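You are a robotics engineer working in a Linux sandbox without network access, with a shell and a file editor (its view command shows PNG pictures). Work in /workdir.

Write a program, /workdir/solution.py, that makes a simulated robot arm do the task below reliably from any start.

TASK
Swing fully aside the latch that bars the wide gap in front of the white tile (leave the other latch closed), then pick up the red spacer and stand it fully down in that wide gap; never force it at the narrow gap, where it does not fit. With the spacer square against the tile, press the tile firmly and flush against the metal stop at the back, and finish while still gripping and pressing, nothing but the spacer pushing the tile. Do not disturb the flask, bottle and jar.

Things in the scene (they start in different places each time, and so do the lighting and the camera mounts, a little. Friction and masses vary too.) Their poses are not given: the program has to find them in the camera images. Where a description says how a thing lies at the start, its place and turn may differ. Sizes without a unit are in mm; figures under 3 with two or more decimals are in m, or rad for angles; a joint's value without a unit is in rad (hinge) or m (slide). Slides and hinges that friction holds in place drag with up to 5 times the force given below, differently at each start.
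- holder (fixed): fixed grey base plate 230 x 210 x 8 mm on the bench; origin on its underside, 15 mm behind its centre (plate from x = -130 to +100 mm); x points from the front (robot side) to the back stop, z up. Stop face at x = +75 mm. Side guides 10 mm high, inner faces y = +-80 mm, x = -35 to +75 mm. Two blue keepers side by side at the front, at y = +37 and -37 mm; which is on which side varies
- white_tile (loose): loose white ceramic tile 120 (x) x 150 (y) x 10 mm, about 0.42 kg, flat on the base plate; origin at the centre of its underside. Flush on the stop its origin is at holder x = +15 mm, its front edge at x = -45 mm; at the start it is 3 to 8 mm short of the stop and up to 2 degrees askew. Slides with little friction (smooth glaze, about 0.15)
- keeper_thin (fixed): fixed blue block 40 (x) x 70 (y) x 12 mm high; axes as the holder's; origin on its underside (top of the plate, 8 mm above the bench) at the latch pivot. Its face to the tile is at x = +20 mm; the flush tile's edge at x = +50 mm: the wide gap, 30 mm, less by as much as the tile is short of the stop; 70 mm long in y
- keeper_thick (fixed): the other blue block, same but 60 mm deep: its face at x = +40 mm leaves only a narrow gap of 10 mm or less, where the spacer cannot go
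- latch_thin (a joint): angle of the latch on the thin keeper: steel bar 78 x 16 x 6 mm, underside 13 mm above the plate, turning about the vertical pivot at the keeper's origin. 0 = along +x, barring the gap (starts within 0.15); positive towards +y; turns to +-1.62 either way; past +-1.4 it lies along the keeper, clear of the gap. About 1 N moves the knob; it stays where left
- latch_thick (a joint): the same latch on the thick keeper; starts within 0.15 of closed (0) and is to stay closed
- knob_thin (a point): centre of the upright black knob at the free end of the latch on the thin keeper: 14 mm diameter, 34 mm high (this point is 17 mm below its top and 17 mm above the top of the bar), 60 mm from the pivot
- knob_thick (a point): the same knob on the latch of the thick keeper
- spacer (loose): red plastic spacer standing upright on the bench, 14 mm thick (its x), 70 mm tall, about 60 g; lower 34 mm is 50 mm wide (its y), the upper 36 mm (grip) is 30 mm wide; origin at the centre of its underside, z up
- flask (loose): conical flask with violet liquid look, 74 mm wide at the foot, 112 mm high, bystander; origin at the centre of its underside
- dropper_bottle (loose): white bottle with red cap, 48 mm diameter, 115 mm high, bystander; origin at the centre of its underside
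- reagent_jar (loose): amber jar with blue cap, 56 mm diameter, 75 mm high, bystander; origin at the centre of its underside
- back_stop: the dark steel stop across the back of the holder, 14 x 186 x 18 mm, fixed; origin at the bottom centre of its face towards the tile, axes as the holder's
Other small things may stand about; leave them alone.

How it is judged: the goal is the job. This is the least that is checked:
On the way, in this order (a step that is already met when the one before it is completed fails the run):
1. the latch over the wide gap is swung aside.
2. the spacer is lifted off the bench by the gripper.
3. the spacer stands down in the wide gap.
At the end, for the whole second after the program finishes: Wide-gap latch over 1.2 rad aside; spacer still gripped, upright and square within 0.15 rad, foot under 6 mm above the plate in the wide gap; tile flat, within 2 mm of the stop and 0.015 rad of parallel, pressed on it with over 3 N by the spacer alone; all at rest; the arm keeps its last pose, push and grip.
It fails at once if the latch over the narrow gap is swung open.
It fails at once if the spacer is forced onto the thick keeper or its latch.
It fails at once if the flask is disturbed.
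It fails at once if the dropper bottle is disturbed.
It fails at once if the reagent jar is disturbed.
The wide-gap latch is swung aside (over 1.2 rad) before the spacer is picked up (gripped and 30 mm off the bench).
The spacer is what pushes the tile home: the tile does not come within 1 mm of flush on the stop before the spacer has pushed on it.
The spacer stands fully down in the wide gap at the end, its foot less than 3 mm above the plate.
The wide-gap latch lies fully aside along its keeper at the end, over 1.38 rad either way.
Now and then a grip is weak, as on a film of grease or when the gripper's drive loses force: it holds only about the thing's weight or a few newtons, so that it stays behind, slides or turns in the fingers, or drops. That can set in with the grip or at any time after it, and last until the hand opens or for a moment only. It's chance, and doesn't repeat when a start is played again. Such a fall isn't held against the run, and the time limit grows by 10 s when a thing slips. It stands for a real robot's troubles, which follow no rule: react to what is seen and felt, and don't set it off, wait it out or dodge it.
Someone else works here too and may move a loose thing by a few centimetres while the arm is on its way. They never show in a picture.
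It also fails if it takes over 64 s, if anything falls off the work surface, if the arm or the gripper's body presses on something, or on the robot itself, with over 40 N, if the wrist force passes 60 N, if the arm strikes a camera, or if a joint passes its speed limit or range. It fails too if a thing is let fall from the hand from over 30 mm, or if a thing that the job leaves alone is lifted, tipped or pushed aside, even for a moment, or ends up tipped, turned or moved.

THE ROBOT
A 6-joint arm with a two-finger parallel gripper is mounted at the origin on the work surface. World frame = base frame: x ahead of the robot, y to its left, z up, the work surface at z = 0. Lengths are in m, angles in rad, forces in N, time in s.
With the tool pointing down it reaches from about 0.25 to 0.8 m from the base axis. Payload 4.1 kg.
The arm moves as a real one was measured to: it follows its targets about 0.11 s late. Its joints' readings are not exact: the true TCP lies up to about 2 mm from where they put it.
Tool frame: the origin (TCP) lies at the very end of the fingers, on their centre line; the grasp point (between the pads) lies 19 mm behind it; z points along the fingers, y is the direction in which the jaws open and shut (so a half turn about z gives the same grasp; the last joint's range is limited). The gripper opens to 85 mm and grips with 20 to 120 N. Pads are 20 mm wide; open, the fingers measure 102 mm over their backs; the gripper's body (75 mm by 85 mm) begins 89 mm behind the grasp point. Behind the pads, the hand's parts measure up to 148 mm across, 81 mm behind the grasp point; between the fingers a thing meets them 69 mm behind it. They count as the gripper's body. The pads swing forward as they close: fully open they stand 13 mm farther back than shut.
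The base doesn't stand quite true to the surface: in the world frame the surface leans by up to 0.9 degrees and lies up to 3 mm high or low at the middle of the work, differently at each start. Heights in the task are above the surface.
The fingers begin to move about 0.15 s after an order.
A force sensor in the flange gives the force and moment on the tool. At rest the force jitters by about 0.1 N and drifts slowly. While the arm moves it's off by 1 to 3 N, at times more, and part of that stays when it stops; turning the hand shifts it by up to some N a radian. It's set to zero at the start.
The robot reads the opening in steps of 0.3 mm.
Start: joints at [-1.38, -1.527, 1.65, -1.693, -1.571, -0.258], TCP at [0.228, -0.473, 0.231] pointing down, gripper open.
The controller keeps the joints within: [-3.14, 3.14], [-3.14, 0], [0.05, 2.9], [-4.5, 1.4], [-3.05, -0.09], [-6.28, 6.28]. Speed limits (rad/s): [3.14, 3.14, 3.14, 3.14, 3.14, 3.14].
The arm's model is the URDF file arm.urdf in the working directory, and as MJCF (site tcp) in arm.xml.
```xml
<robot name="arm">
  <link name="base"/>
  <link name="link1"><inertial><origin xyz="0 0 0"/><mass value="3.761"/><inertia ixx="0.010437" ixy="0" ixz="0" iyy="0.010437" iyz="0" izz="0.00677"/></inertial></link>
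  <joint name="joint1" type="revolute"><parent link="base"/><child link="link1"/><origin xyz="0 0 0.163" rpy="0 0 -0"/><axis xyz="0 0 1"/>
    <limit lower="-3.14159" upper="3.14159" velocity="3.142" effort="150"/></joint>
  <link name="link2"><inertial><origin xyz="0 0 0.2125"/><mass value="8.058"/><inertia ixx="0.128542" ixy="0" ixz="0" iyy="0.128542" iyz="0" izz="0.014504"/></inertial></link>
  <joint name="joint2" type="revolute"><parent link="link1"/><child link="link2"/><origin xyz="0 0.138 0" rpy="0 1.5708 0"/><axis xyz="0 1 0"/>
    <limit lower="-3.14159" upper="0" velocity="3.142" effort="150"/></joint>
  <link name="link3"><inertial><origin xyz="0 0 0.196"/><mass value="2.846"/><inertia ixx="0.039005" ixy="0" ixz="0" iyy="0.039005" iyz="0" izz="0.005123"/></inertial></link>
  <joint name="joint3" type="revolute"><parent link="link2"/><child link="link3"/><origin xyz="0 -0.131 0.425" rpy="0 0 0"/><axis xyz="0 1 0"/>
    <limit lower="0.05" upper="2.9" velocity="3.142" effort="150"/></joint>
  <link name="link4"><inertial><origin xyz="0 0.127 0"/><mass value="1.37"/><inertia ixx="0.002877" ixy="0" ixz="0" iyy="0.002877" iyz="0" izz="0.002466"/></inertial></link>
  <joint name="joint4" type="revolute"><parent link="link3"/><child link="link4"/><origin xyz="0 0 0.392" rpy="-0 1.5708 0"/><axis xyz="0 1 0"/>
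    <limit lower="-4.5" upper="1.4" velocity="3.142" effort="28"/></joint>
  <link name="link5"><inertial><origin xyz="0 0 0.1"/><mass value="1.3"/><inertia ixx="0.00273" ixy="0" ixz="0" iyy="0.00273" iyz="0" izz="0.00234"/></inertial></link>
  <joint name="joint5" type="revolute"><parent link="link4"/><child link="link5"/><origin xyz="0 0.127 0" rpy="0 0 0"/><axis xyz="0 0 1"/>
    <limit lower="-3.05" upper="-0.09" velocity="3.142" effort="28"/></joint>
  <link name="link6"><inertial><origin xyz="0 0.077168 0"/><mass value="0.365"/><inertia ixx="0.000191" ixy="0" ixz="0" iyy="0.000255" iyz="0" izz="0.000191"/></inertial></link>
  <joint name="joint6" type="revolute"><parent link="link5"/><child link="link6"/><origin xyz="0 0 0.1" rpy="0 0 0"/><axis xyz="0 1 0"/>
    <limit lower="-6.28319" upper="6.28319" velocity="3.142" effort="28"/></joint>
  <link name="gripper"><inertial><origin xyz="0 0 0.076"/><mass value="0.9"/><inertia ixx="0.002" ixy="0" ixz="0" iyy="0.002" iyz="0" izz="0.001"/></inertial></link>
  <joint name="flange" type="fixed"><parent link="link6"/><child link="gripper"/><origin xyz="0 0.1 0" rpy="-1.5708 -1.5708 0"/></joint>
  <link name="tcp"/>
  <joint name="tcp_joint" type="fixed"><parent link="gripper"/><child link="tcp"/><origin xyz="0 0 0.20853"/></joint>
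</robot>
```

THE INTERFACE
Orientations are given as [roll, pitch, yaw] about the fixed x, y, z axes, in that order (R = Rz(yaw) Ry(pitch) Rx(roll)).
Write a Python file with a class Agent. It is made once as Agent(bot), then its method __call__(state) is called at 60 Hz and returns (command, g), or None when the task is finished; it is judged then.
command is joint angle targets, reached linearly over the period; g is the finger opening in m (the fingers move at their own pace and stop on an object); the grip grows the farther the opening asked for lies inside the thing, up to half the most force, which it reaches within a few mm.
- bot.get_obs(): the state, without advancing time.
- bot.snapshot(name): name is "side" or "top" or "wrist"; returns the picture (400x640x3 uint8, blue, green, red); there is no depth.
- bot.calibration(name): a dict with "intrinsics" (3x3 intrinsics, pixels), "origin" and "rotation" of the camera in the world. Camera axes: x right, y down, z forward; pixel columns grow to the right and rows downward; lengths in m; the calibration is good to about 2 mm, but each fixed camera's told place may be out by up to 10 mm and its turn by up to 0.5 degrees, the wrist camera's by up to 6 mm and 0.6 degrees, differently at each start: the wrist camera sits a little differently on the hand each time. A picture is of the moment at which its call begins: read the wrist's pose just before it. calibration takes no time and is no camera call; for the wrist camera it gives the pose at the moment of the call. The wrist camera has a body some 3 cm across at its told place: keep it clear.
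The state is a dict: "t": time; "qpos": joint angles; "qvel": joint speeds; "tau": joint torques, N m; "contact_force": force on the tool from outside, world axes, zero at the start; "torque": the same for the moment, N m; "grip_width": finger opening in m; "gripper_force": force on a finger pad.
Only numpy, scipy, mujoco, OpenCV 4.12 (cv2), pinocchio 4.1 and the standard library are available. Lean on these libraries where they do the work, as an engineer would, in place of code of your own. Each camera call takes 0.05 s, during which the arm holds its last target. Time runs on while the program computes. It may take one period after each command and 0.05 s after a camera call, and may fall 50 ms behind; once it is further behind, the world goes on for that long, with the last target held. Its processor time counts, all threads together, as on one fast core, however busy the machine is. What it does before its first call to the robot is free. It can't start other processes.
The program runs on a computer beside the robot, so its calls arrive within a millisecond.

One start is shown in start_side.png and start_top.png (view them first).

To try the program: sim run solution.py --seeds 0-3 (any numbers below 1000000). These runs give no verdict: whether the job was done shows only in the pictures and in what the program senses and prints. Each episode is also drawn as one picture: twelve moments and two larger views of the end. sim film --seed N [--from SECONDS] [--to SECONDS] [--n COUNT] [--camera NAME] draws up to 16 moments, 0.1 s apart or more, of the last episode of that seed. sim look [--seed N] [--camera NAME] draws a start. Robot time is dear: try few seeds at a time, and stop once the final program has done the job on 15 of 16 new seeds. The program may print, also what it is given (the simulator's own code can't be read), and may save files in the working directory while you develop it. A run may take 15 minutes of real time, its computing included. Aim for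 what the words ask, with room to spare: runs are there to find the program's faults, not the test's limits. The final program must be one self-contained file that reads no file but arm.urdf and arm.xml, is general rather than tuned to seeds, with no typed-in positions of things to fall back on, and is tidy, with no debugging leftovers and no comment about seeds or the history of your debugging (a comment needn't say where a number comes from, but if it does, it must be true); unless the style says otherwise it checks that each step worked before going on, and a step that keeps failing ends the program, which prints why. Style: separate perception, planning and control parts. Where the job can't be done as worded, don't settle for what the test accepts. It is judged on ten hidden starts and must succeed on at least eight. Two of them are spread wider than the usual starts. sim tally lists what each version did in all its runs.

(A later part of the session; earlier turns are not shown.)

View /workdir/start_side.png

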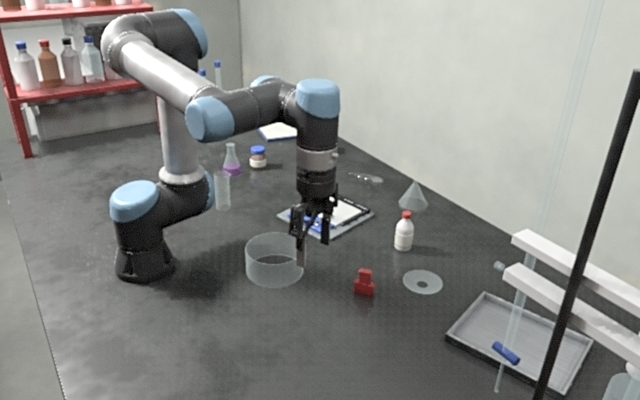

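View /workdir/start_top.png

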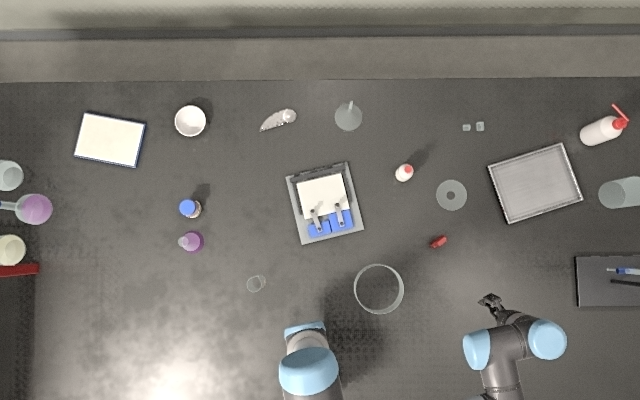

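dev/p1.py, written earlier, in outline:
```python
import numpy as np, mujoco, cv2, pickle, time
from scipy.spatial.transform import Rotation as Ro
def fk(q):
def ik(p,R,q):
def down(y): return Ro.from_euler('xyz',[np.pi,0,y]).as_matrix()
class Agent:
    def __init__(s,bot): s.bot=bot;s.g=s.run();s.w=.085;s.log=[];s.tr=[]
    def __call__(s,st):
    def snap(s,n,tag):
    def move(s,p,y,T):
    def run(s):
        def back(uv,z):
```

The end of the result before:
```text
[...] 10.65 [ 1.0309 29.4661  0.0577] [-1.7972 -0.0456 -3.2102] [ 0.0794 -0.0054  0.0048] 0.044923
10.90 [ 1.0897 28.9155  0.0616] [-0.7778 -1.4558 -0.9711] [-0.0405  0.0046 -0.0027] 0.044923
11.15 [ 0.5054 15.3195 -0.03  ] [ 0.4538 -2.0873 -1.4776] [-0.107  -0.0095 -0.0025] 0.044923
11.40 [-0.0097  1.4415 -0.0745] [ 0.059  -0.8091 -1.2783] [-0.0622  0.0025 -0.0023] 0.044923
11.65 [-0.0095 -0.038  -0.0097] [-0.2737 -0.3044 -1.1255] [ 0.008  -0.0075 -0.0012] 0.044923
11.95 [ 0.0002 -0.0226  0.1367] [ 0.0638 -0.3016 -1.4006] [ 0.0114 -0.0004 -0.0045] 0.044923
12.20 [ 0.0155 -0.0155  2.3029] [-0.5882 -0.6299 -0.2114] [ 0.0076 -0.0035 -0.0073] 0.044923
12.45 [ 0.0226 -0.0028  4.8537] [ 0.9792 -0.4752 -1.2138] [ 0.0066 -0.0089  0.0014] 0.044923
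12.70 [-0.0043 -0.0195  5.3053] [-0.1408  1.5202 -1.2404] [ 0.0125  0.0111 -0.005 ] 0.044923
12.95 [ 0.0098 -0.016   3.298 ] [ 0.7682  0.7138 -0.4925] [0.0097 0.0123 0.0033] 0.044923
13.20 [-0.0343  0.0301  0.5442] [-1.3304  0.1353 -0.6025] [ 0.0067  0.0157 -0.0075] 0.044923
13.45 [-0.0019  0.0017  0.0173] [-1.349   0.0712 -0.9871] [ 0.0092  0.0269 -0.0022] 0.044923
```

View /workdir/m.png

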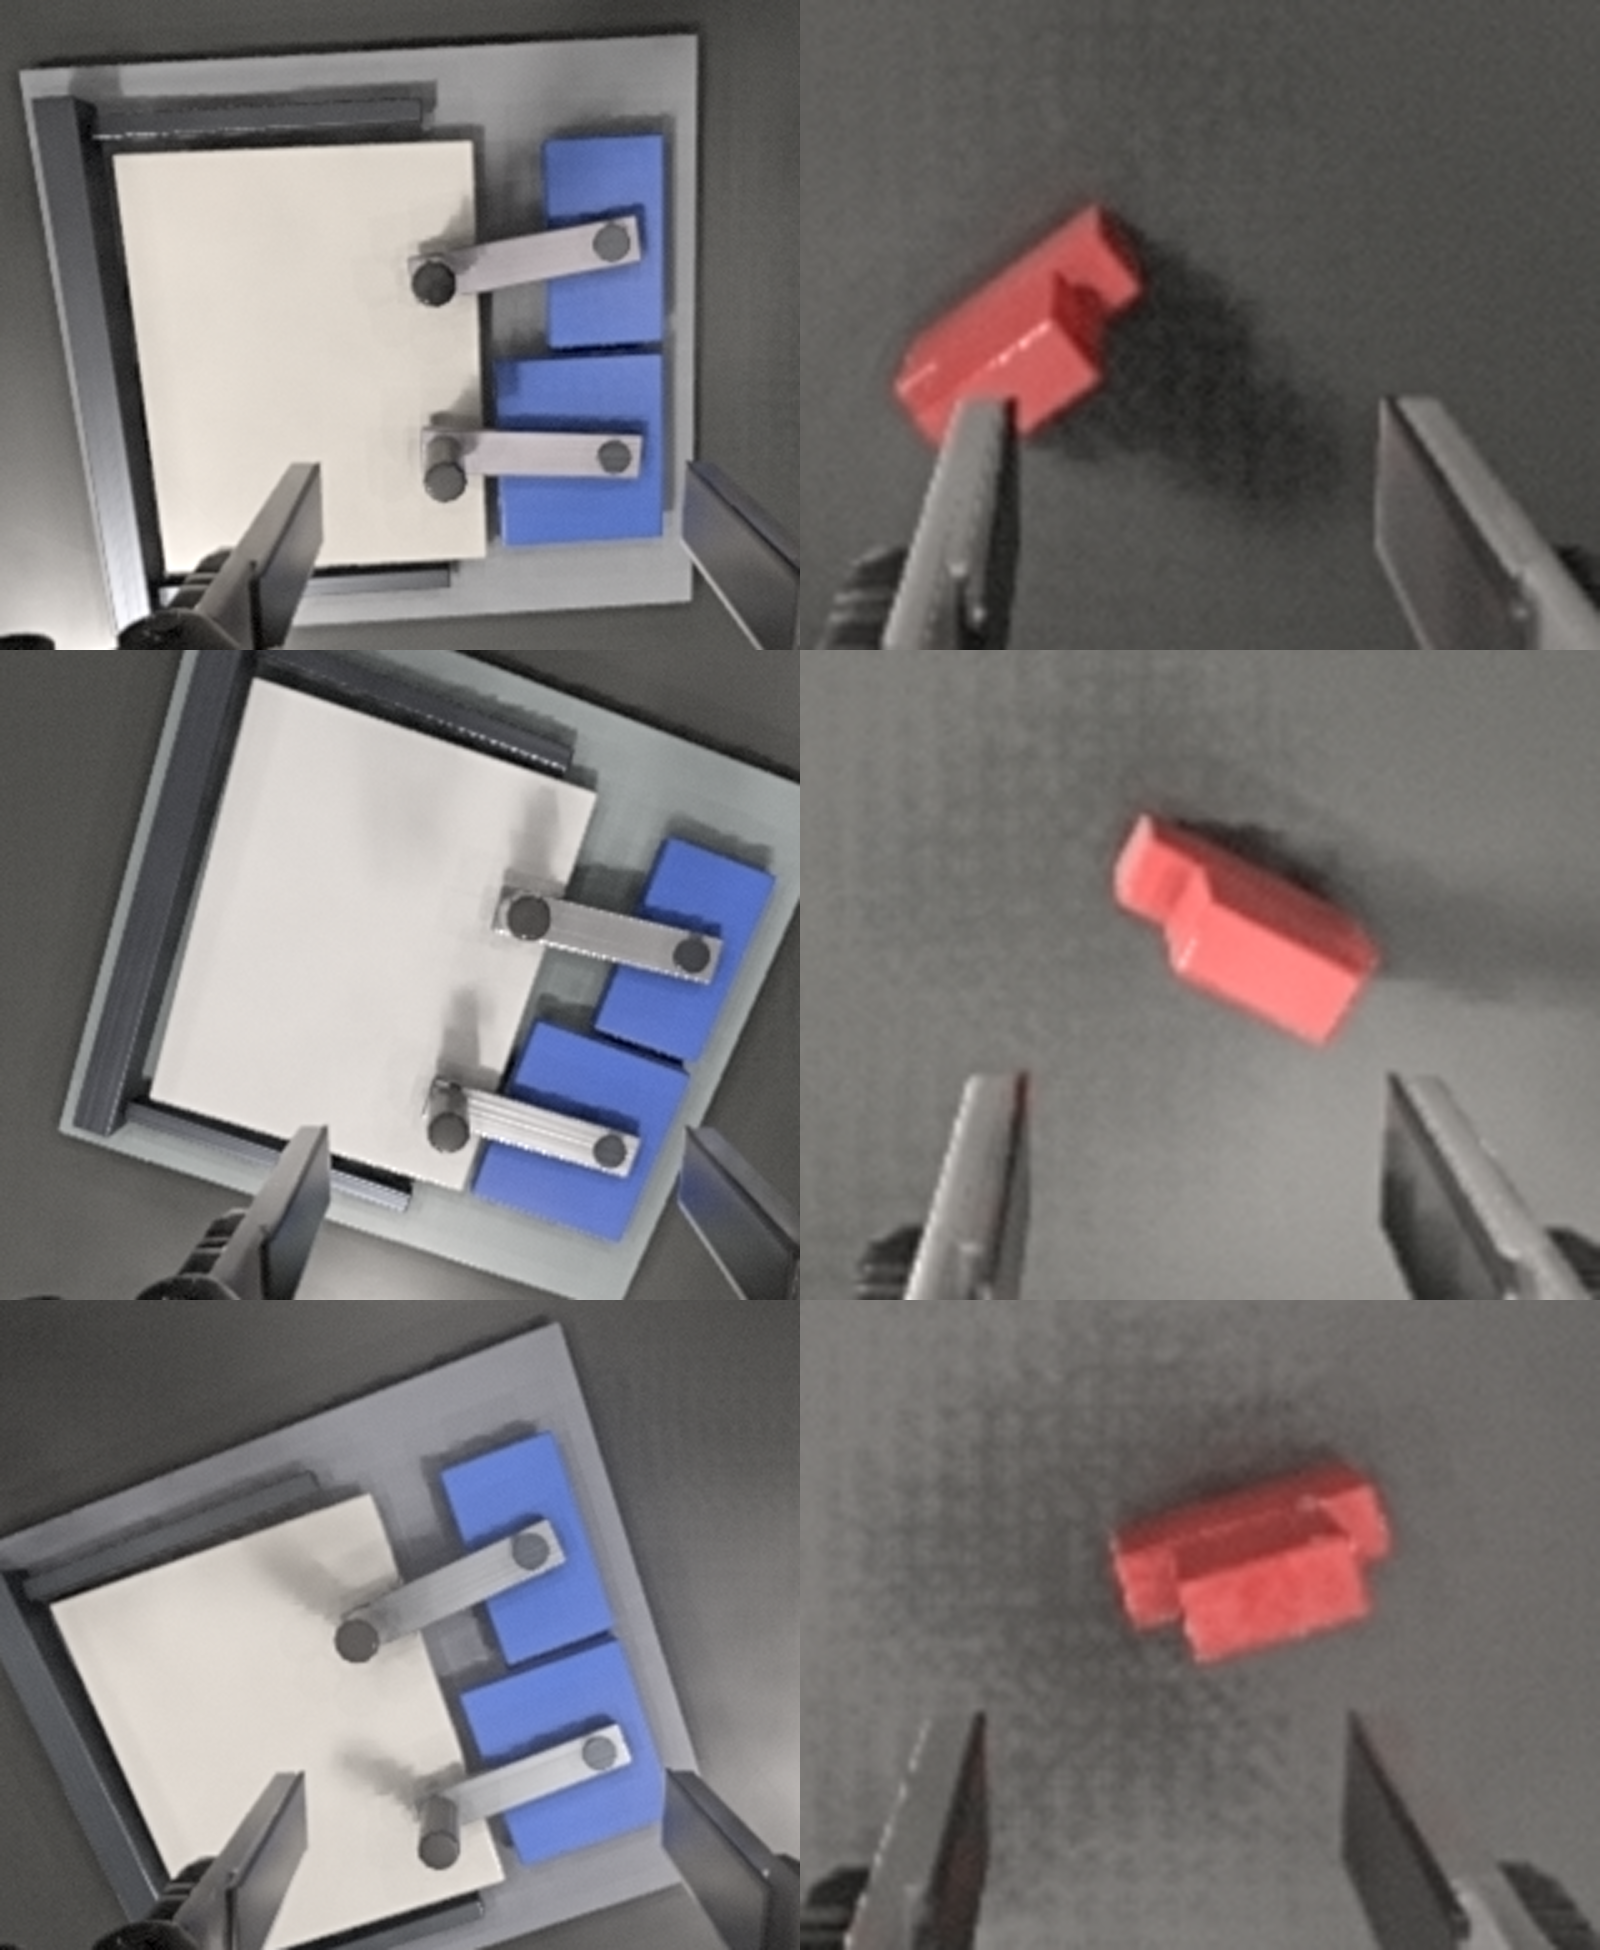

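```bash
cd /workdir; mkdir -p src; cat > src/a_head.py <<'E'
"""Swing the latch over the wide gap aside, stand the spacer in the gap and press the tile home.

Parts: geometry (the sizes of things), perception (model fitting to pictures), planning (hand poses),
control (arm and gripper motion) and the task, which checks every step. Poses are 4x4 matrices, in m.
"""
from dataclasses import dataclass
from itertools import product

import cv2
import mujoco
import numpy as np
from scipy.ndimage import gaussian_filter1d, map_coordinates
from scipy.optimize import least_squares
from scipy.spatial.transform import Rotation

cv2.setNumThreads(1)


class Failure(Exception):
    """A step cannot be done; the program ends and prints the reason."""


# ---------------------------------------------------------------------------------------------- geometry

def pose(position=(0, 0, 0), turn=(0, 0, 0)):
    """Pose from a position and a rotation vector."""
    T = np.eye(4)
    T[:3, :3] = cv2.Rodrigues(np.array(turn, float))[0]
    T[:3, 3] = position
    return T


def planar(x=0.0, y=0.0, z=0.0, yaw=0.0):
    return pose((x, y, z), (0, 0, yaw))


def inverse(T):
    return np.linalg.inv(T)


def transform(T, points):
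    return np.asarray(points) @ T[:3, :3].T + T[:3, 3]


def raised(T, height):
    return planar(z=height) @ T


def yaw_of(T):
    return np.arctan2(T[1, 0], T[0, 0])


def turn_between(A, B):
    """Rotation vector, in world axes, that takes A's orientation to B's."""
    return Rotation.from_matrix(B[:3, :3] @ A[:3, :3].T).as_rotvec()


def box(x, y, z):
    """Corners of a box from its extents in mm."""
    return np.array(list(product(x, y, z))) / 1000


def cylinder(x, radius, z):
    """Corners of an upright prism at (x, 0) that stands in for a cylinder; sizes in mm."""
    angles = np.linspace(0, 2 * np.pi, 16, endpoint=False)
    return np.array([(x + radius * np.cos(a), radius * np.sin(a), h) for a in angles for h in z]) / 1000


PLATE_TOP = 0.008
PIVOT_X, KEEPER_Y = -0.095, 0.037       # holder frame
THIN_FACE_X = -0.075
TILE_HOME_X, TILE_HALF_LENGTH = 0.015, 0.060
KNOB_ARM, KNOB_RADIUS, KNOB_TOP = 0.060, 0.007, 0.061
SPACER_THICKNESS, SPACER_HEIGHT = 0.014, 0.070
SPACER_MIDDLE = np.array([0, 0, 0.031])
PAD_OFFSET = 0.019                      # from the TCP back to the grasp point

TILE = box((-60, 60), (-75, 75), (0, 10))
THIN_KEEPER = box((-20, 20), (-35, 35), (0, 12))
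THICK_KEEPER = box((-20, 40), (-35, 35), (0, 12))
LATCH_BAR = box((-9, 69), (-8, 8), (13, 19))
LATCH_KNOB = cylinder(60, 7, (19, 53))
SPACER = [box((-7, 7), (-25, 25), (0, 34)), box((-7, 7), (-15, 15), (34, 70))]
SPACER_CORNERS = np.vstack(SPACER)


def finger_setback(opening):
    """How far the finger tips stand behind the TCP: they swing back as they open."""
    return 0.013 * (opening / 0.085) ** 2.5


def hand_boxes(opening):
    """Boxes in the tool frame that cover the hand in the wrist camera's pictures."""
    half, tip = 500 * opening, -1000 * finger_setback(opening)
    fingers = [box((-12, 12), (s * (half - 1), s * (half + 9)), (-60 + tip, tip + 2)) for s in (-1, 1)]
    links = [box((-19, 19), (s * (half - 1), s * (half + 45)), (-100, -48 + tip)) for s in (-1, 1)]
    return fingers + links + [box((-24, 24), (-90, 90), (-130, -82))]


@dataclass
class Fixture:
    """The holder with its tile and latches."""
    frame: np.ndarray       # holder in the world
    side: int               # sign of the thin keeper's y
    tile: np.ndarray        # x, y and yaw of the tile in the holder
    latches: np.ndarray     # angles of the thin and the thick keeper's latch

    def keeper(self, index):
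        return self.frame @ planar(PIVOT_X, KEEPER_Y * self.side * (1, -1)[index], PLATE_TOP)

    def tile_edge(self, y):
        """Holder x of the tile's front edge at holder y."""
        return self.tile[0] - TILE_HALF_LENGTH - (y - self.tile[1]) * np.tan(self.tile[2])

    def parts(self):
        """(label, pose, corners) of the visible parts, lowest first."""
        latches = [self.keeper(i) @ planar(yaw=self.latches[i]) for i in (0, 1)]
        return [(WHITE, self.frame @ planar(*self.tile[:2], PLATE_TOP, self.tile[2]), TILE),
                (BLUE, self.keeper(0), THIN_KEEPER), (BLUE, self.keeper(1), THICK_KEEPER),
                *((BAR, T, LATCH_BAR) for T in latches), *((KNOB, T, LATCH_KNOB) for T in latches)]


def spacer_parts(T):
    return [(RED, T, corners) for corners in SPACER]


E
cat > src/b_perc.py <<'E'
# -------------------------------------------------------------------------------------------- perception

BACKGROUND, WHITE, BLUE, BAR, KNOB, RED, HAND = range(7)    # a higher label hides a lower one
COLOUR_LEVEL = 40           # a pixel this much bluer or redder than its other channels has that colour
MIN_EDGE_STEP = 5           # levels per pixel


class View:
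    """One picture with its camera. For the wrist camera, also the tool pose and the jaw opening."""

    def __init__(self, image, calibration, tool=None, opening=None):
        self.K = np.asarray(calibration["intrinsics"])
        self.told = pose(calibration["origin"], Rotation.from_euler("xyz", calibration["rotation"]).as_rotvec())
        self.tool, self.opening = tool, opening
        self.shape = image.shape[:2]
        b, g, r = cv2.split(image.astype(np.float32))
        self.colour = {WHITE: np.minimum(np.minimum(b, g), r), BLUE: b - (g + r) / 2, RED: r - (b + g) / 2}
        self.masks = {BLUE: b - np.maximum(g, r) > COLOUR_LEVEL,
                      RED: (r - np.maximum(b, g) > COLOUR_LEVEL * 0.75) & (r > 1.35 * g) & (g - b < 0.2 * (r - b))}
        self.set_mount(np.zeros(6))

    def set_mount(self, error):
        """Correct the told camera pose by a shift and a turn in the camera's own axes."""
        self.camera = self.told @ pose(error[:3], error[3:])
        self.projection = self.K @ inverse(self.camera)[:3]

    def project(self, points):
        p = points @ self.projection[:, :3].T + self.projection[:, 3]
        return p[..., :2] / np.maximum(p[..., 2:], 0.01)

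    def on_plane(self, pixels, height):
        """World points at the given height that are seen at the pixels."""
        pixels = np.atleast_2d(pixels)
        rays = np.c_[pixels, np.ones(len(pixels))] @ (self.camera[:3, :3] @ np.linalg.inv(self.K)).T
        return self.camera[:3, 3] + rays * ((height - self.camera[2, 3]) / rays[:, 2:])

    def sample(self, image, pixels, order=1):
        return map_coordinates(image, [pixels[..., 1], pixels[..., 0]], order=order, mode="nearest")

    def render(self, parts, with_hand=True):
        """Label image of the parts."""
        if with_hand and self.tool is not None:
            parts = parts + [(HAND, self.tool, corners) for corners in hand_boxes(self.opening)]
        labels = np.zeros(self.shape, np.uint8)
        for label, T, corners in parts:
            outline = cv2.convexHull(np.round(16 * self.project(transform(T, corners))).astype(np.int32))
            cv2.fillConvexPoly(labels, outline, label, shift=4)
        return labels

    def blobs(self, colour, bridge, least):
        """Pixel lists of the patches of a colour; breaks up to `bridge` pixels wide are bridged."""
        mask = self.masks[colour]
        count, labels = cv2.connectedComponents(cv2.dilate(mask.astype(np.uint8), np.ones((bridge, bridge))))
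        rows, columns = np.nonzero(mask)
        patches = (np.c_[columns, rows][labels[rows, columns] == i] for i in range(1, count))
        return [patch for patch in patches if len(patch) >= least]


def outline_samples(view, T, corners, top_only):
    """Points (part frame) along a convex part's outline, their pixels and outward normals."""
    pixels = view.project(transform(T, corners))
    hull = cv2.convexHull(pixels.astype(np.float32), returnPoints=False).ravel()
    points, normals = [np.zeros((0, 3))], [np.zeros((0, 2))]
    for i, j in zip(hull, np.roll(hull, -1)):
        along = pixels[j] - pixels[i]
        length = np.linalg.norm(along)
        if length < 2 or (top_only and min(corners[[i, j], 2]) < corners[:, 2].max()):
            continue
        count = int(np.clip(length / 3, 1, 25))
        points.append(corners[i] + np.outer((np.arange(count) + 0.5) / count, corners[j] - corners[i]))
        normals.append(np.tile([along[1] / length, -along[0] / length], (count, 1)))
    points = np.vstack(points)
    return points, view.project(transform(T, points)), np.vstack(normals)


def match_edges(view, parts, reach):
    """Search across the outlines of the parts for their edges in the picture.

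    Returns (part index, points, edge pixels, normals) for each part that shows some.
    """
    labels = view.render(parts)
    offsets = np.arange(-reach - 1, reach + 1.01, 0.5)
    matches = []
    for index, (label, T, corners) in enumerate(parts):
        points, pixels, normals = outline_samples(view, T, corners, top_only=label == WHITE)
        inner, outer = (view.sample(labels, pixels + d * normals, order=0) for d in (-2, 3))
        colour, sign = {BAR: (BLUE, -1), KNOB: (WHITE, -1)}.get(label, (label, 1))
        usable = (inner == label) & ((outer < label) if sign > 0 else (outer == colour))
        usable &= np.all((pixels > reach) & (pixels < np.array(view.shape[::-1]) - reach - 1), axis=1)
        points, pixels, normals = points[usable], pixels[usable], normals[usable]
        if not len(points):
            continue
        profile = view.sample(view.colour[colour], pixels[:, None] + offsets[:, None] * normals[:, None])
        fall = -2 * sign * gaussian_filter1d(profile, 1.5, axis=1, order=1, mode="nearest")
        best = 1 + np.argmax(fall[:, 1:-1], axis=1)
        before, peak, after = (fall[np.arange(len(best)), best + d] for d in (-1, 0, 1))
        found = (peak > MIN_EDGE_STEP) & (peak >= before) & (peak >= after)
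        shift = offsets[best] + 0.25 * (after - before) / np.maximum(2 * peak - before - after, 1e-6)
        matches.append((index, points[found], (pixels + shift[:, None] * normals)[found], normals[found]))
    return matches


def fit_edges(views, model, spread, reaches):
    """Find the parameters for which model(parameters), a list of parts, lies on the edges in the views.

    The parameters start at zero, and `spread` is how far each is expected to be from there.
    Returns them with the share of edge points that agree.
    """
    spread = np.asarray(spread, float)
    scaled = np.zeros(len(spread))
    for reach in reaches:
        parts = model(scaled * spread)
        matches = [(view, *match) for view in views for match in match_edges(view, parts, reach)]

        def misses(x):
            now = model(x * spread)
            return np.concatenate([np.zeros(0)] + [
                np.sum((view.project(transform(now[i][1], points)) - edge) * normals, axis=1)
                for view, i, points, edge, normals in matches])

        def residuals(x):
            miss, tolerance = misses(x), reach / 5
            return np.r_[miss / (1 + (miss / tolerance) ** 2) ** 0.25, x]

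        scaled = least_squares(residuals, scaled, max_nfev=5, ftol=1e-3, xtol=1e-3).x
    agree = np.abs(misses(scaled)) < 1.2
    return scaled * spread, np.sum(agree) / max(len(agree), 20)


def grid(x, y, z):
    """Points over a level rectangle; sizes in mm."""
    return box(np.linspace(*x, 5), np.linspace(*y, 9), [z])


def find_fixture(view):
    """Rough pose of the holder from the pair of blue keepers with the white tile behind them."""
    blue = view.masks[BLUE].astype(np.float32)
    pixels_per_m = view.K[0, 0] / view.camera[2, 3]
    best, best_score = None, 0.9
    for patch in view.blobs(BLUE, int(0.012 * pixels_per_m) | 1, 0.002 * pixels_per_m ** 2):
        centre, size, angle = cv2.minAreaRect(view.on_plane(patch, 0.020)[:, :2].astype(np.float32))
        if not 0.115 < max(size) < 0.175:
            continue
        across = np.radians(angle) + (np.pi / 2 if size[0] > size[1] else 0)
        for yaw, side in product((across, across + np.pi), (-1, 1)):
            frame = planar(*centre, 0, yaw) @ planar(x=0.085)
            keepers, thick, gap, tile = (view.project(transform(frame, points)) for points in (
                grid((-110, -80), (-65, 65), 20), grid((-70, -60), (-side * 8, -side * 66), 20),
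                grid((-70, -60), (side * 8, side * 66), 20), grid((-20, 55), (-60, 60), 18)))
            score = (view.sample(blue, keepers).mean() + view.sample(view.colour[WHITE], tile).mean() / 255
                     + (view.sample(blue, thick).mean() - view.sample(blue, gap).mean()) / 2)
            if score > best_score:
                best, best_score = Fixture(frame, side, np.array([TILE_HOME_X - 0.005, 0, 0]), np.zeros(2)), score
    return best


def rough_latch_angle(view, fixture, index):
    """The angle at which the bar best explains the part of its keeper that is not blue."""
    angles = np.linspace(-1.62, 1.62, 82)
    keeper, strip = fixture.keeper(index), grid((8, 19), (-6, 6), 19)
    points = np.array([transform(keeper @ planar(yaw=a), strip) for a in angles])
    blueness = view.sample(view.colour[BLUE], view.project(points)).mean(axis=1)
    return angles[np.argmin(gaussian_filter1d(blueness, 2, mode="nearest"))]


def fit_fixture(views, guess, calibrate=False):
    """Refine the holder, tile and latches. With `calibrate`, also find the wrist camera's mounting error,
    which needs views with the hand turned differently. Returns fixture, mounting error and agreement."""
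    def fixture_at(x):
        return Fixture(guess.frame @ pose(x[:3], x[3:6]), guess.side, guess.tile + x[6:9], guess.latches + x[9:11])

    def model(x):
        if calibrate:
            for view in views:
                view.set_mount(x[11:])
        return fixture_at(x).parts()

    movable = [0.005, 0.005, 0.03, 0.2, 0.2]
    if calibrate:
        spread = [0.01, 0.01, 0.003, 0.008, 0.008, 0.05] + movable + [0.004] * 3 + [0.006] * 3
    else:
        spread = [0.001, 0.001, 0.0002, 0.0005, 0.0005, 0.002] + movable
    x, agreement = fit_edges(views, model, spread, (12, 8, 4, 2.5, 2.5) if calibrate else (8, 4, 2.5))
    model(x)
    return fixture_at(x), x[11:], agreement


def red_overlap(view, T):
    """How well the spacer at T explains the red pixels around it: shared area over joint area."""
    labels = view.render(spacer_parts(T))
    x, y, w, h = cv2.boundingRect((labels == RED).astype(np.uint8))
    window = np.s_[max(y - 15, 0):y + h + 15, max(x - 15, 0):x + w + 15]
    drawn, seen = labels[window] == RED, view.masks[RED][window] & (labels[window] != HAND)
    return np.sum(drawn & seen) / max(np.sum(drawn | seen), 50)


def fit_spacer(views, guess, spread, reaches=(8, 4, 2.5)):
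    """Refine the spacer's pose; `spread` is for shifts of its middle and turns about it, in its own axes.
    Returns the pose and its worst overlap with the red in a view."""
    def spacer_at(x):
        return guess @ pose(SPACER_MIDDLE + x[:3], x[3:]) @ pose(-SPACER_MIDDLE)

    x, _ = fit_edges(views, lambda x: spacer_parts(spacer_at(x)), spread, reaches)
    return spacer_at(x), min(red_overlap(view, spacer_at(x)) for view in views)


E
cat > dev/t1.py <<'E'
import pickle,glob,time,sys
exec(open('src/a_head.py').read()+open('src/b_perc.py').read())
sys.path.insert(0,'dev');from p1 import fk
np.set_printoptions(precision=2,suppress=True,linewidth=200)
def V(l):
    p,R=fk(l['st']['qpos']);T=np.eye(4);T[:3,:3]=R;T[:3,3]=p
    v=View(l['im'],l['c'],T if l['n']=='wrist' else None,l['st']['grip_width']);v.im=l['im'];return v
def draw(v,parts):
    L=v.render(parts);e=cv2.morphologyEx(L,cv2.MORPH_GRADIENT,np.ones((2,2)))>0;im=v.im.copy();im[e]=(0,255,0);return im
if __name__=='__main__':
  rows=[]
  for f in sorted(glob.glob('data/d*')):
    L,T=pickle.load(open(f,'rb'));D={l['tag']:l for l in L}
    F=find_fixture(V(D['top']));print(F.frame[:3,3]*1e3,yaw_of(F.frame),F.side)
    for tags in (['h0','h3'],['h1','h3'],['h1','h2'],['h0','h1','h2','h3','h4']):
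        vs=[V(D[t]) for t in tags];t0=time.time();F=find_fixture(vs[0]);F.latches=np.array([rough_latch_angle(vs[0],F,i) for i in (0,1)]);l0=F.latches
        F,m,a=fit_fixture(vs,F,True)
        print(tags[:2],F.frame[:3,3]*1e3,Rotation.from_matrix(F.frame[:3,:3]).as_euler('xyz')*1e3,F.side,F.tile*1e3,l0,F.latches,m*1e3,'%.2f %.2fs'%(a,time.time()-t0))
    rows.append(np.hstack([draw(vs[i],F.parts()) for i in (1,3,4)]))
  cv2.imwrite('m.png',np.vstack(rows))
E
OMP_NUM_THREADS=1 python dev/t1.py
```

View /workdir/m.png

```text
Traceback (most recent call last):
  File "/workdir/dev/t1.py", line 14, in <module>
    F=find_fixture(V(D['top']));print(F.frame[:3,3]*1e3,yaw_of(F.frame),F.side)
                                      ^^^^^^^
AttributeError: 'NoneType' object has no attribute 'frame'
```

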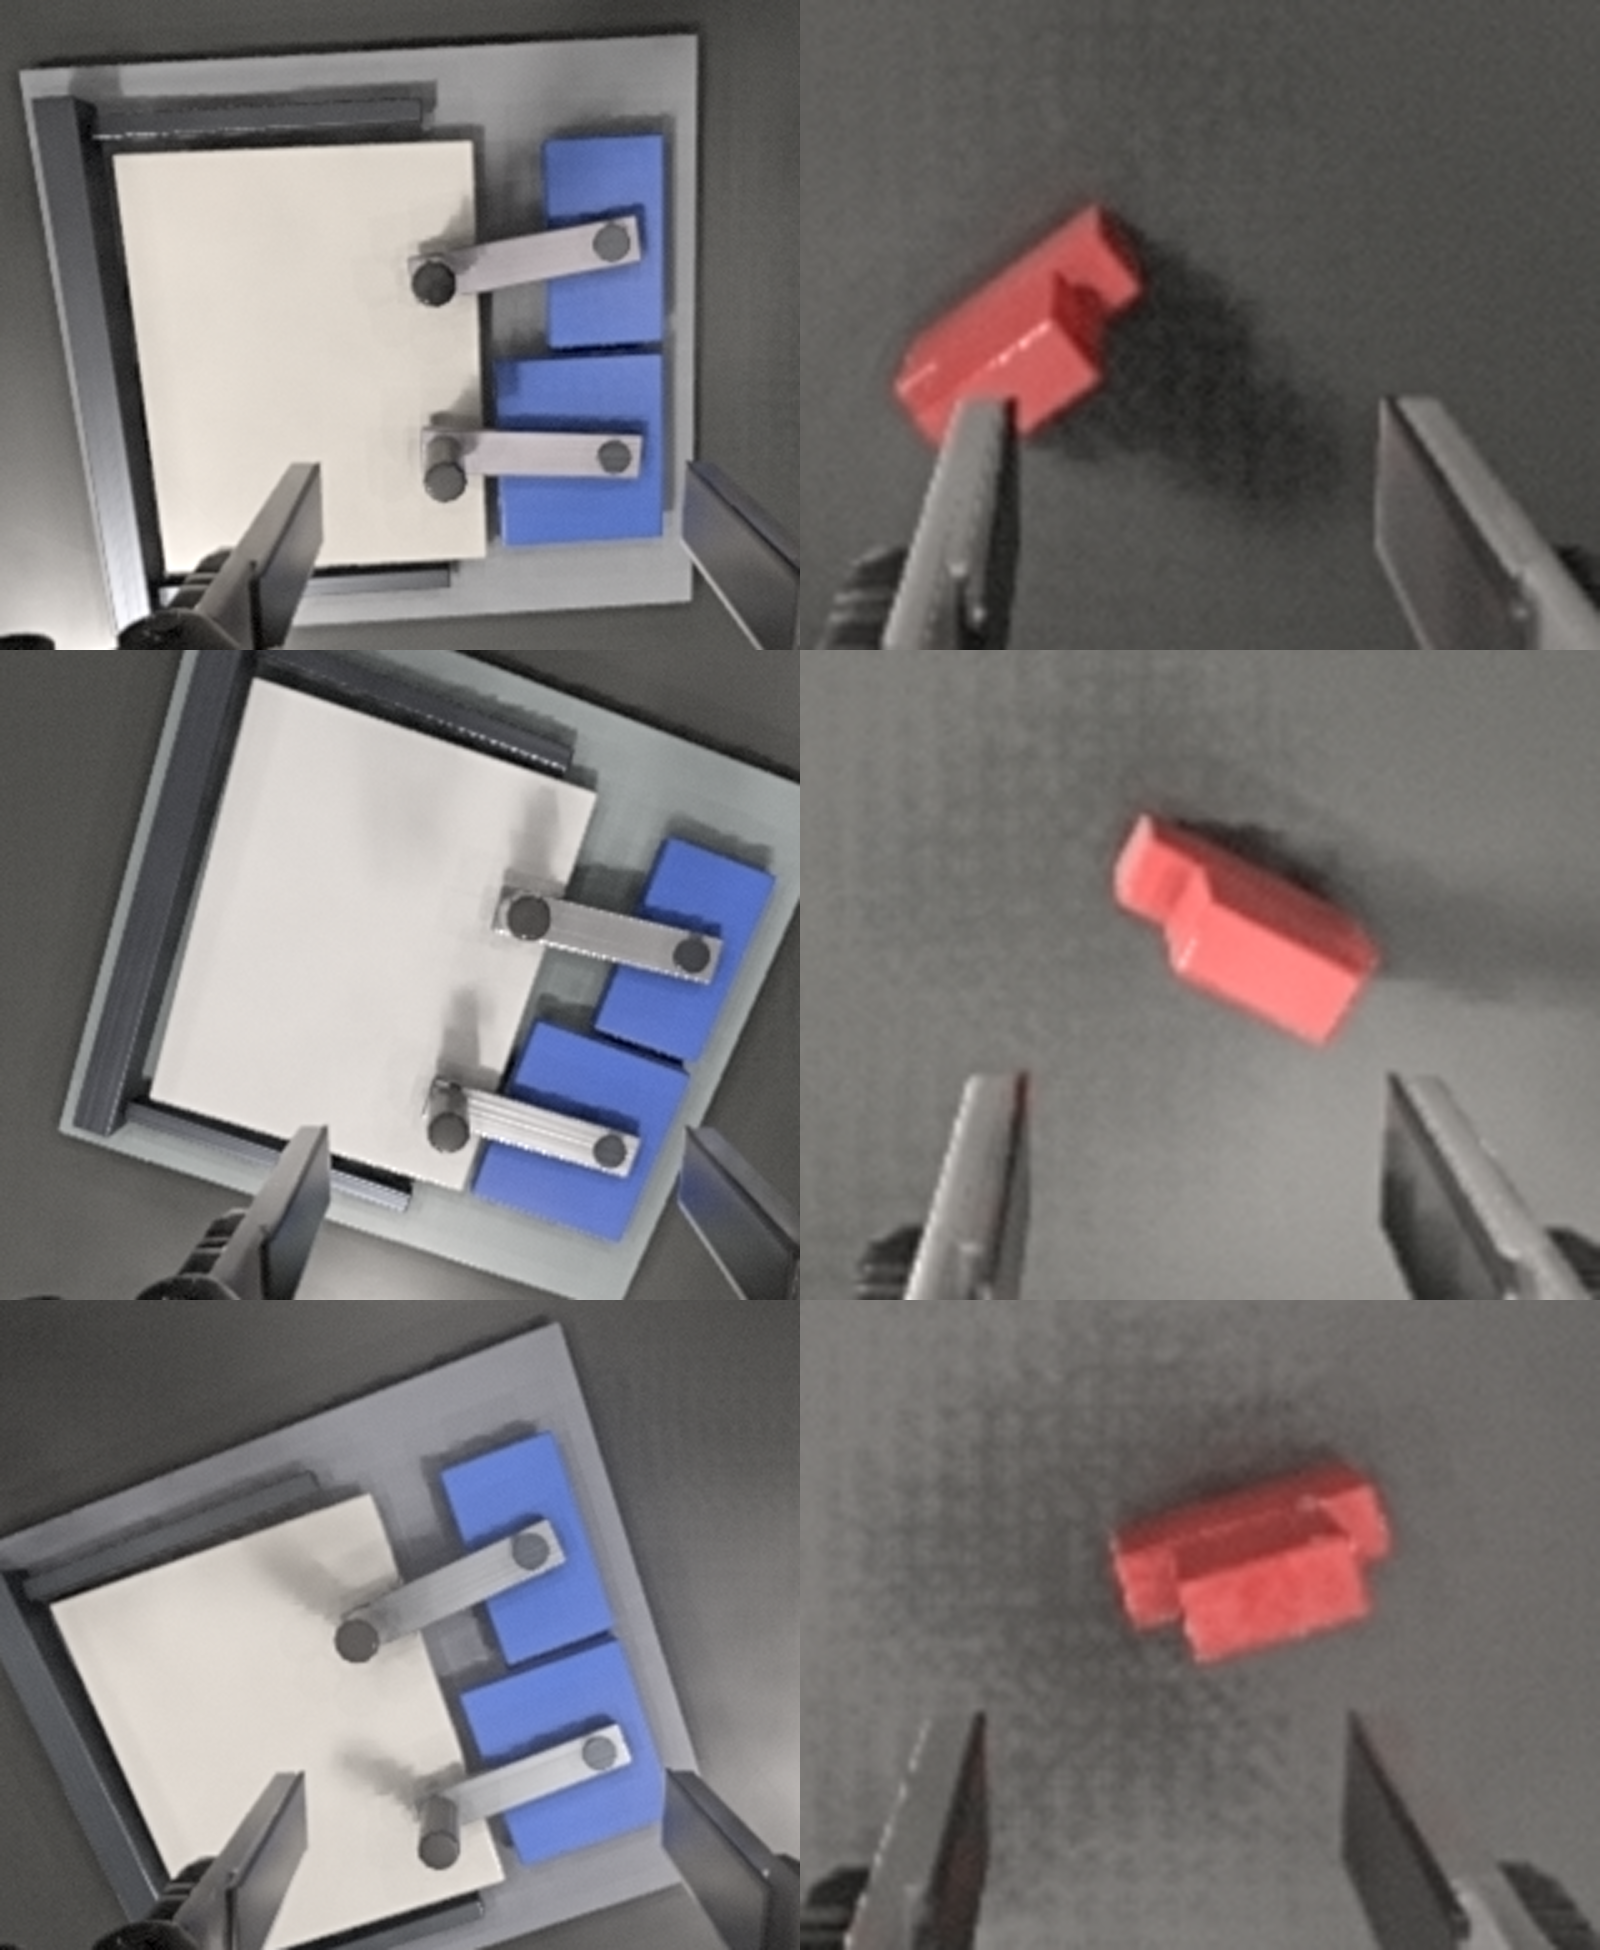

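```bash
cd /workdir; sed -i 's/int(0.012 \* pixels_per_m) | 1/int(0.028 * pixels_per_m) | 1/' src/b_perc.py; OMP_NUM_THREADS=1 python dev/t1.py
```

View /workdir/m.png

```text
[623.88 -51.4    0.  ] 0.023226031239015503 -1
['h0', 'h3'] [627.19 -39.63   0.62] [  7.99 -16.69  55.1 ] -1 [ 10.39   0.8  -14.4 ] [ 0.1  -0.14] [ 0.13 -0.09] [ 0.16 -0.08  1.11  0.49  2.88  1.12] 0.93 0.13s
['h1', 'h3'] [627.33 -39.97   0.52] [  7.16 -16.99  55.34] -1 [ 10.42   0.82 -14.98] [ 0.1  -0.14] [ 0.13 -0.09] [-0.26 -0.28  0.89  0.82  3.93  0.88] 0.94 0.13s
['h1', 'h2'] [626.96 -39.97   0.39] [  2.18 -11.94  56.4 ] -1 [ 10.45   0.92 -15.76] [ 0.1  -0.14] [ 0.13 -0.09] [ 0.73 -0.92  0.5  -2.89  0.45  0.04] 0.96 0.11s
['h0', 'h1'] [627.33 -39.47   0.59] [  5.36 -16.48  61.47] -1 [ 10.38   0.82 -14.92] [ 0.1  -0.14] [ 0.13 -0.09] [-1.48 -0.29  1.02  0.09  8.67 -4.04] 0.94 0.26s
[625.37  52.51   0.  ] -0.3383795170507596 -1
['h0', 'h3'] [616.66  52.17  -0.11] [   7.98   -3.68 -336.37] -1 [10.68 -0.67 27.8 ] [ 0.1  -0.02] [0.1  0.04] [-0.6  -2.98 -0.86  3.88 -2.95 -0.73] 0.92 0.13s
['h1', 'h3'] [616.33  51.44  -0.13] [   7.05   -3.74 -339.12] -1 [10.83 -0.3  30.4 ] [ 0.06 -0.02] [0.1  0.04] [-0.45 -3.13 -0.94  4.95 -3.05 -0.83] 0.92 0.13s
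['h1', 'h2'] [615.79  50.98  -0.15] [  -0.79   -4.39 -338.71] -1 [10.93  0.04 28.06] [ 0.06 -0.02] [0.1  0.04] [-0.08 -2.95 -0.94  4.28 -3.43 -0.52] 0.97 0.12s
['h0', 'h1'] [616.4   51.89  -0.05] [   8.04   -4.66 -330.63] -1 [10.83 -0.37 28.82] [ 0.1  -0.02] [0.1  0.04] [-0.95 -4.53 -1.11 -0.84 -0.31 -7.04] 0.92 0.25s
[607.96 148.64   0.  ] 0.36871987937510975 -1
['h0', 'h3'] [618.09 132.38   0.13] [  4.17   3.64 352.4 ] -1 [ 11.08  -0.46 -26.21] [ 0.02 -0.02] [0.08 0.03] [ 4.51 -1.29 -0.04  4.12  1.38 -0.36] 0.90 0.13s
['h1', 'h3'] [618.09 132.     0.1 ] [  4.12   3.34 352.98] -1 [ 11.17  -0.5  -26.72] [ 0.06 -0.02] [0.08 0.03] [ 4.72 -1.55 -0.17  4.58  0.51 -0.59] 0.90 0.13s
['h1', 'h2'] [617.63 131.75   0.03] [  0.61   5.86 352.31] -1 [ 11.31  -0.33 -26.05] [ 0.06 -0.02] [0.08 0.03] [ 4.28 -1.87 -0.37  1.8   2.32  0.08] 0.96 0.12s
['h0', 'h1'] [617.86 132.51   0.06] [  3.12   7.58 359.53] -1 [ 11.21  -0.43 -25.63] [ 0.02 -0.02] [0.08 0.03] [ 3.17 -2.03 -0.34  1.94  6.58 -6.73] 0.91 0.27s
```

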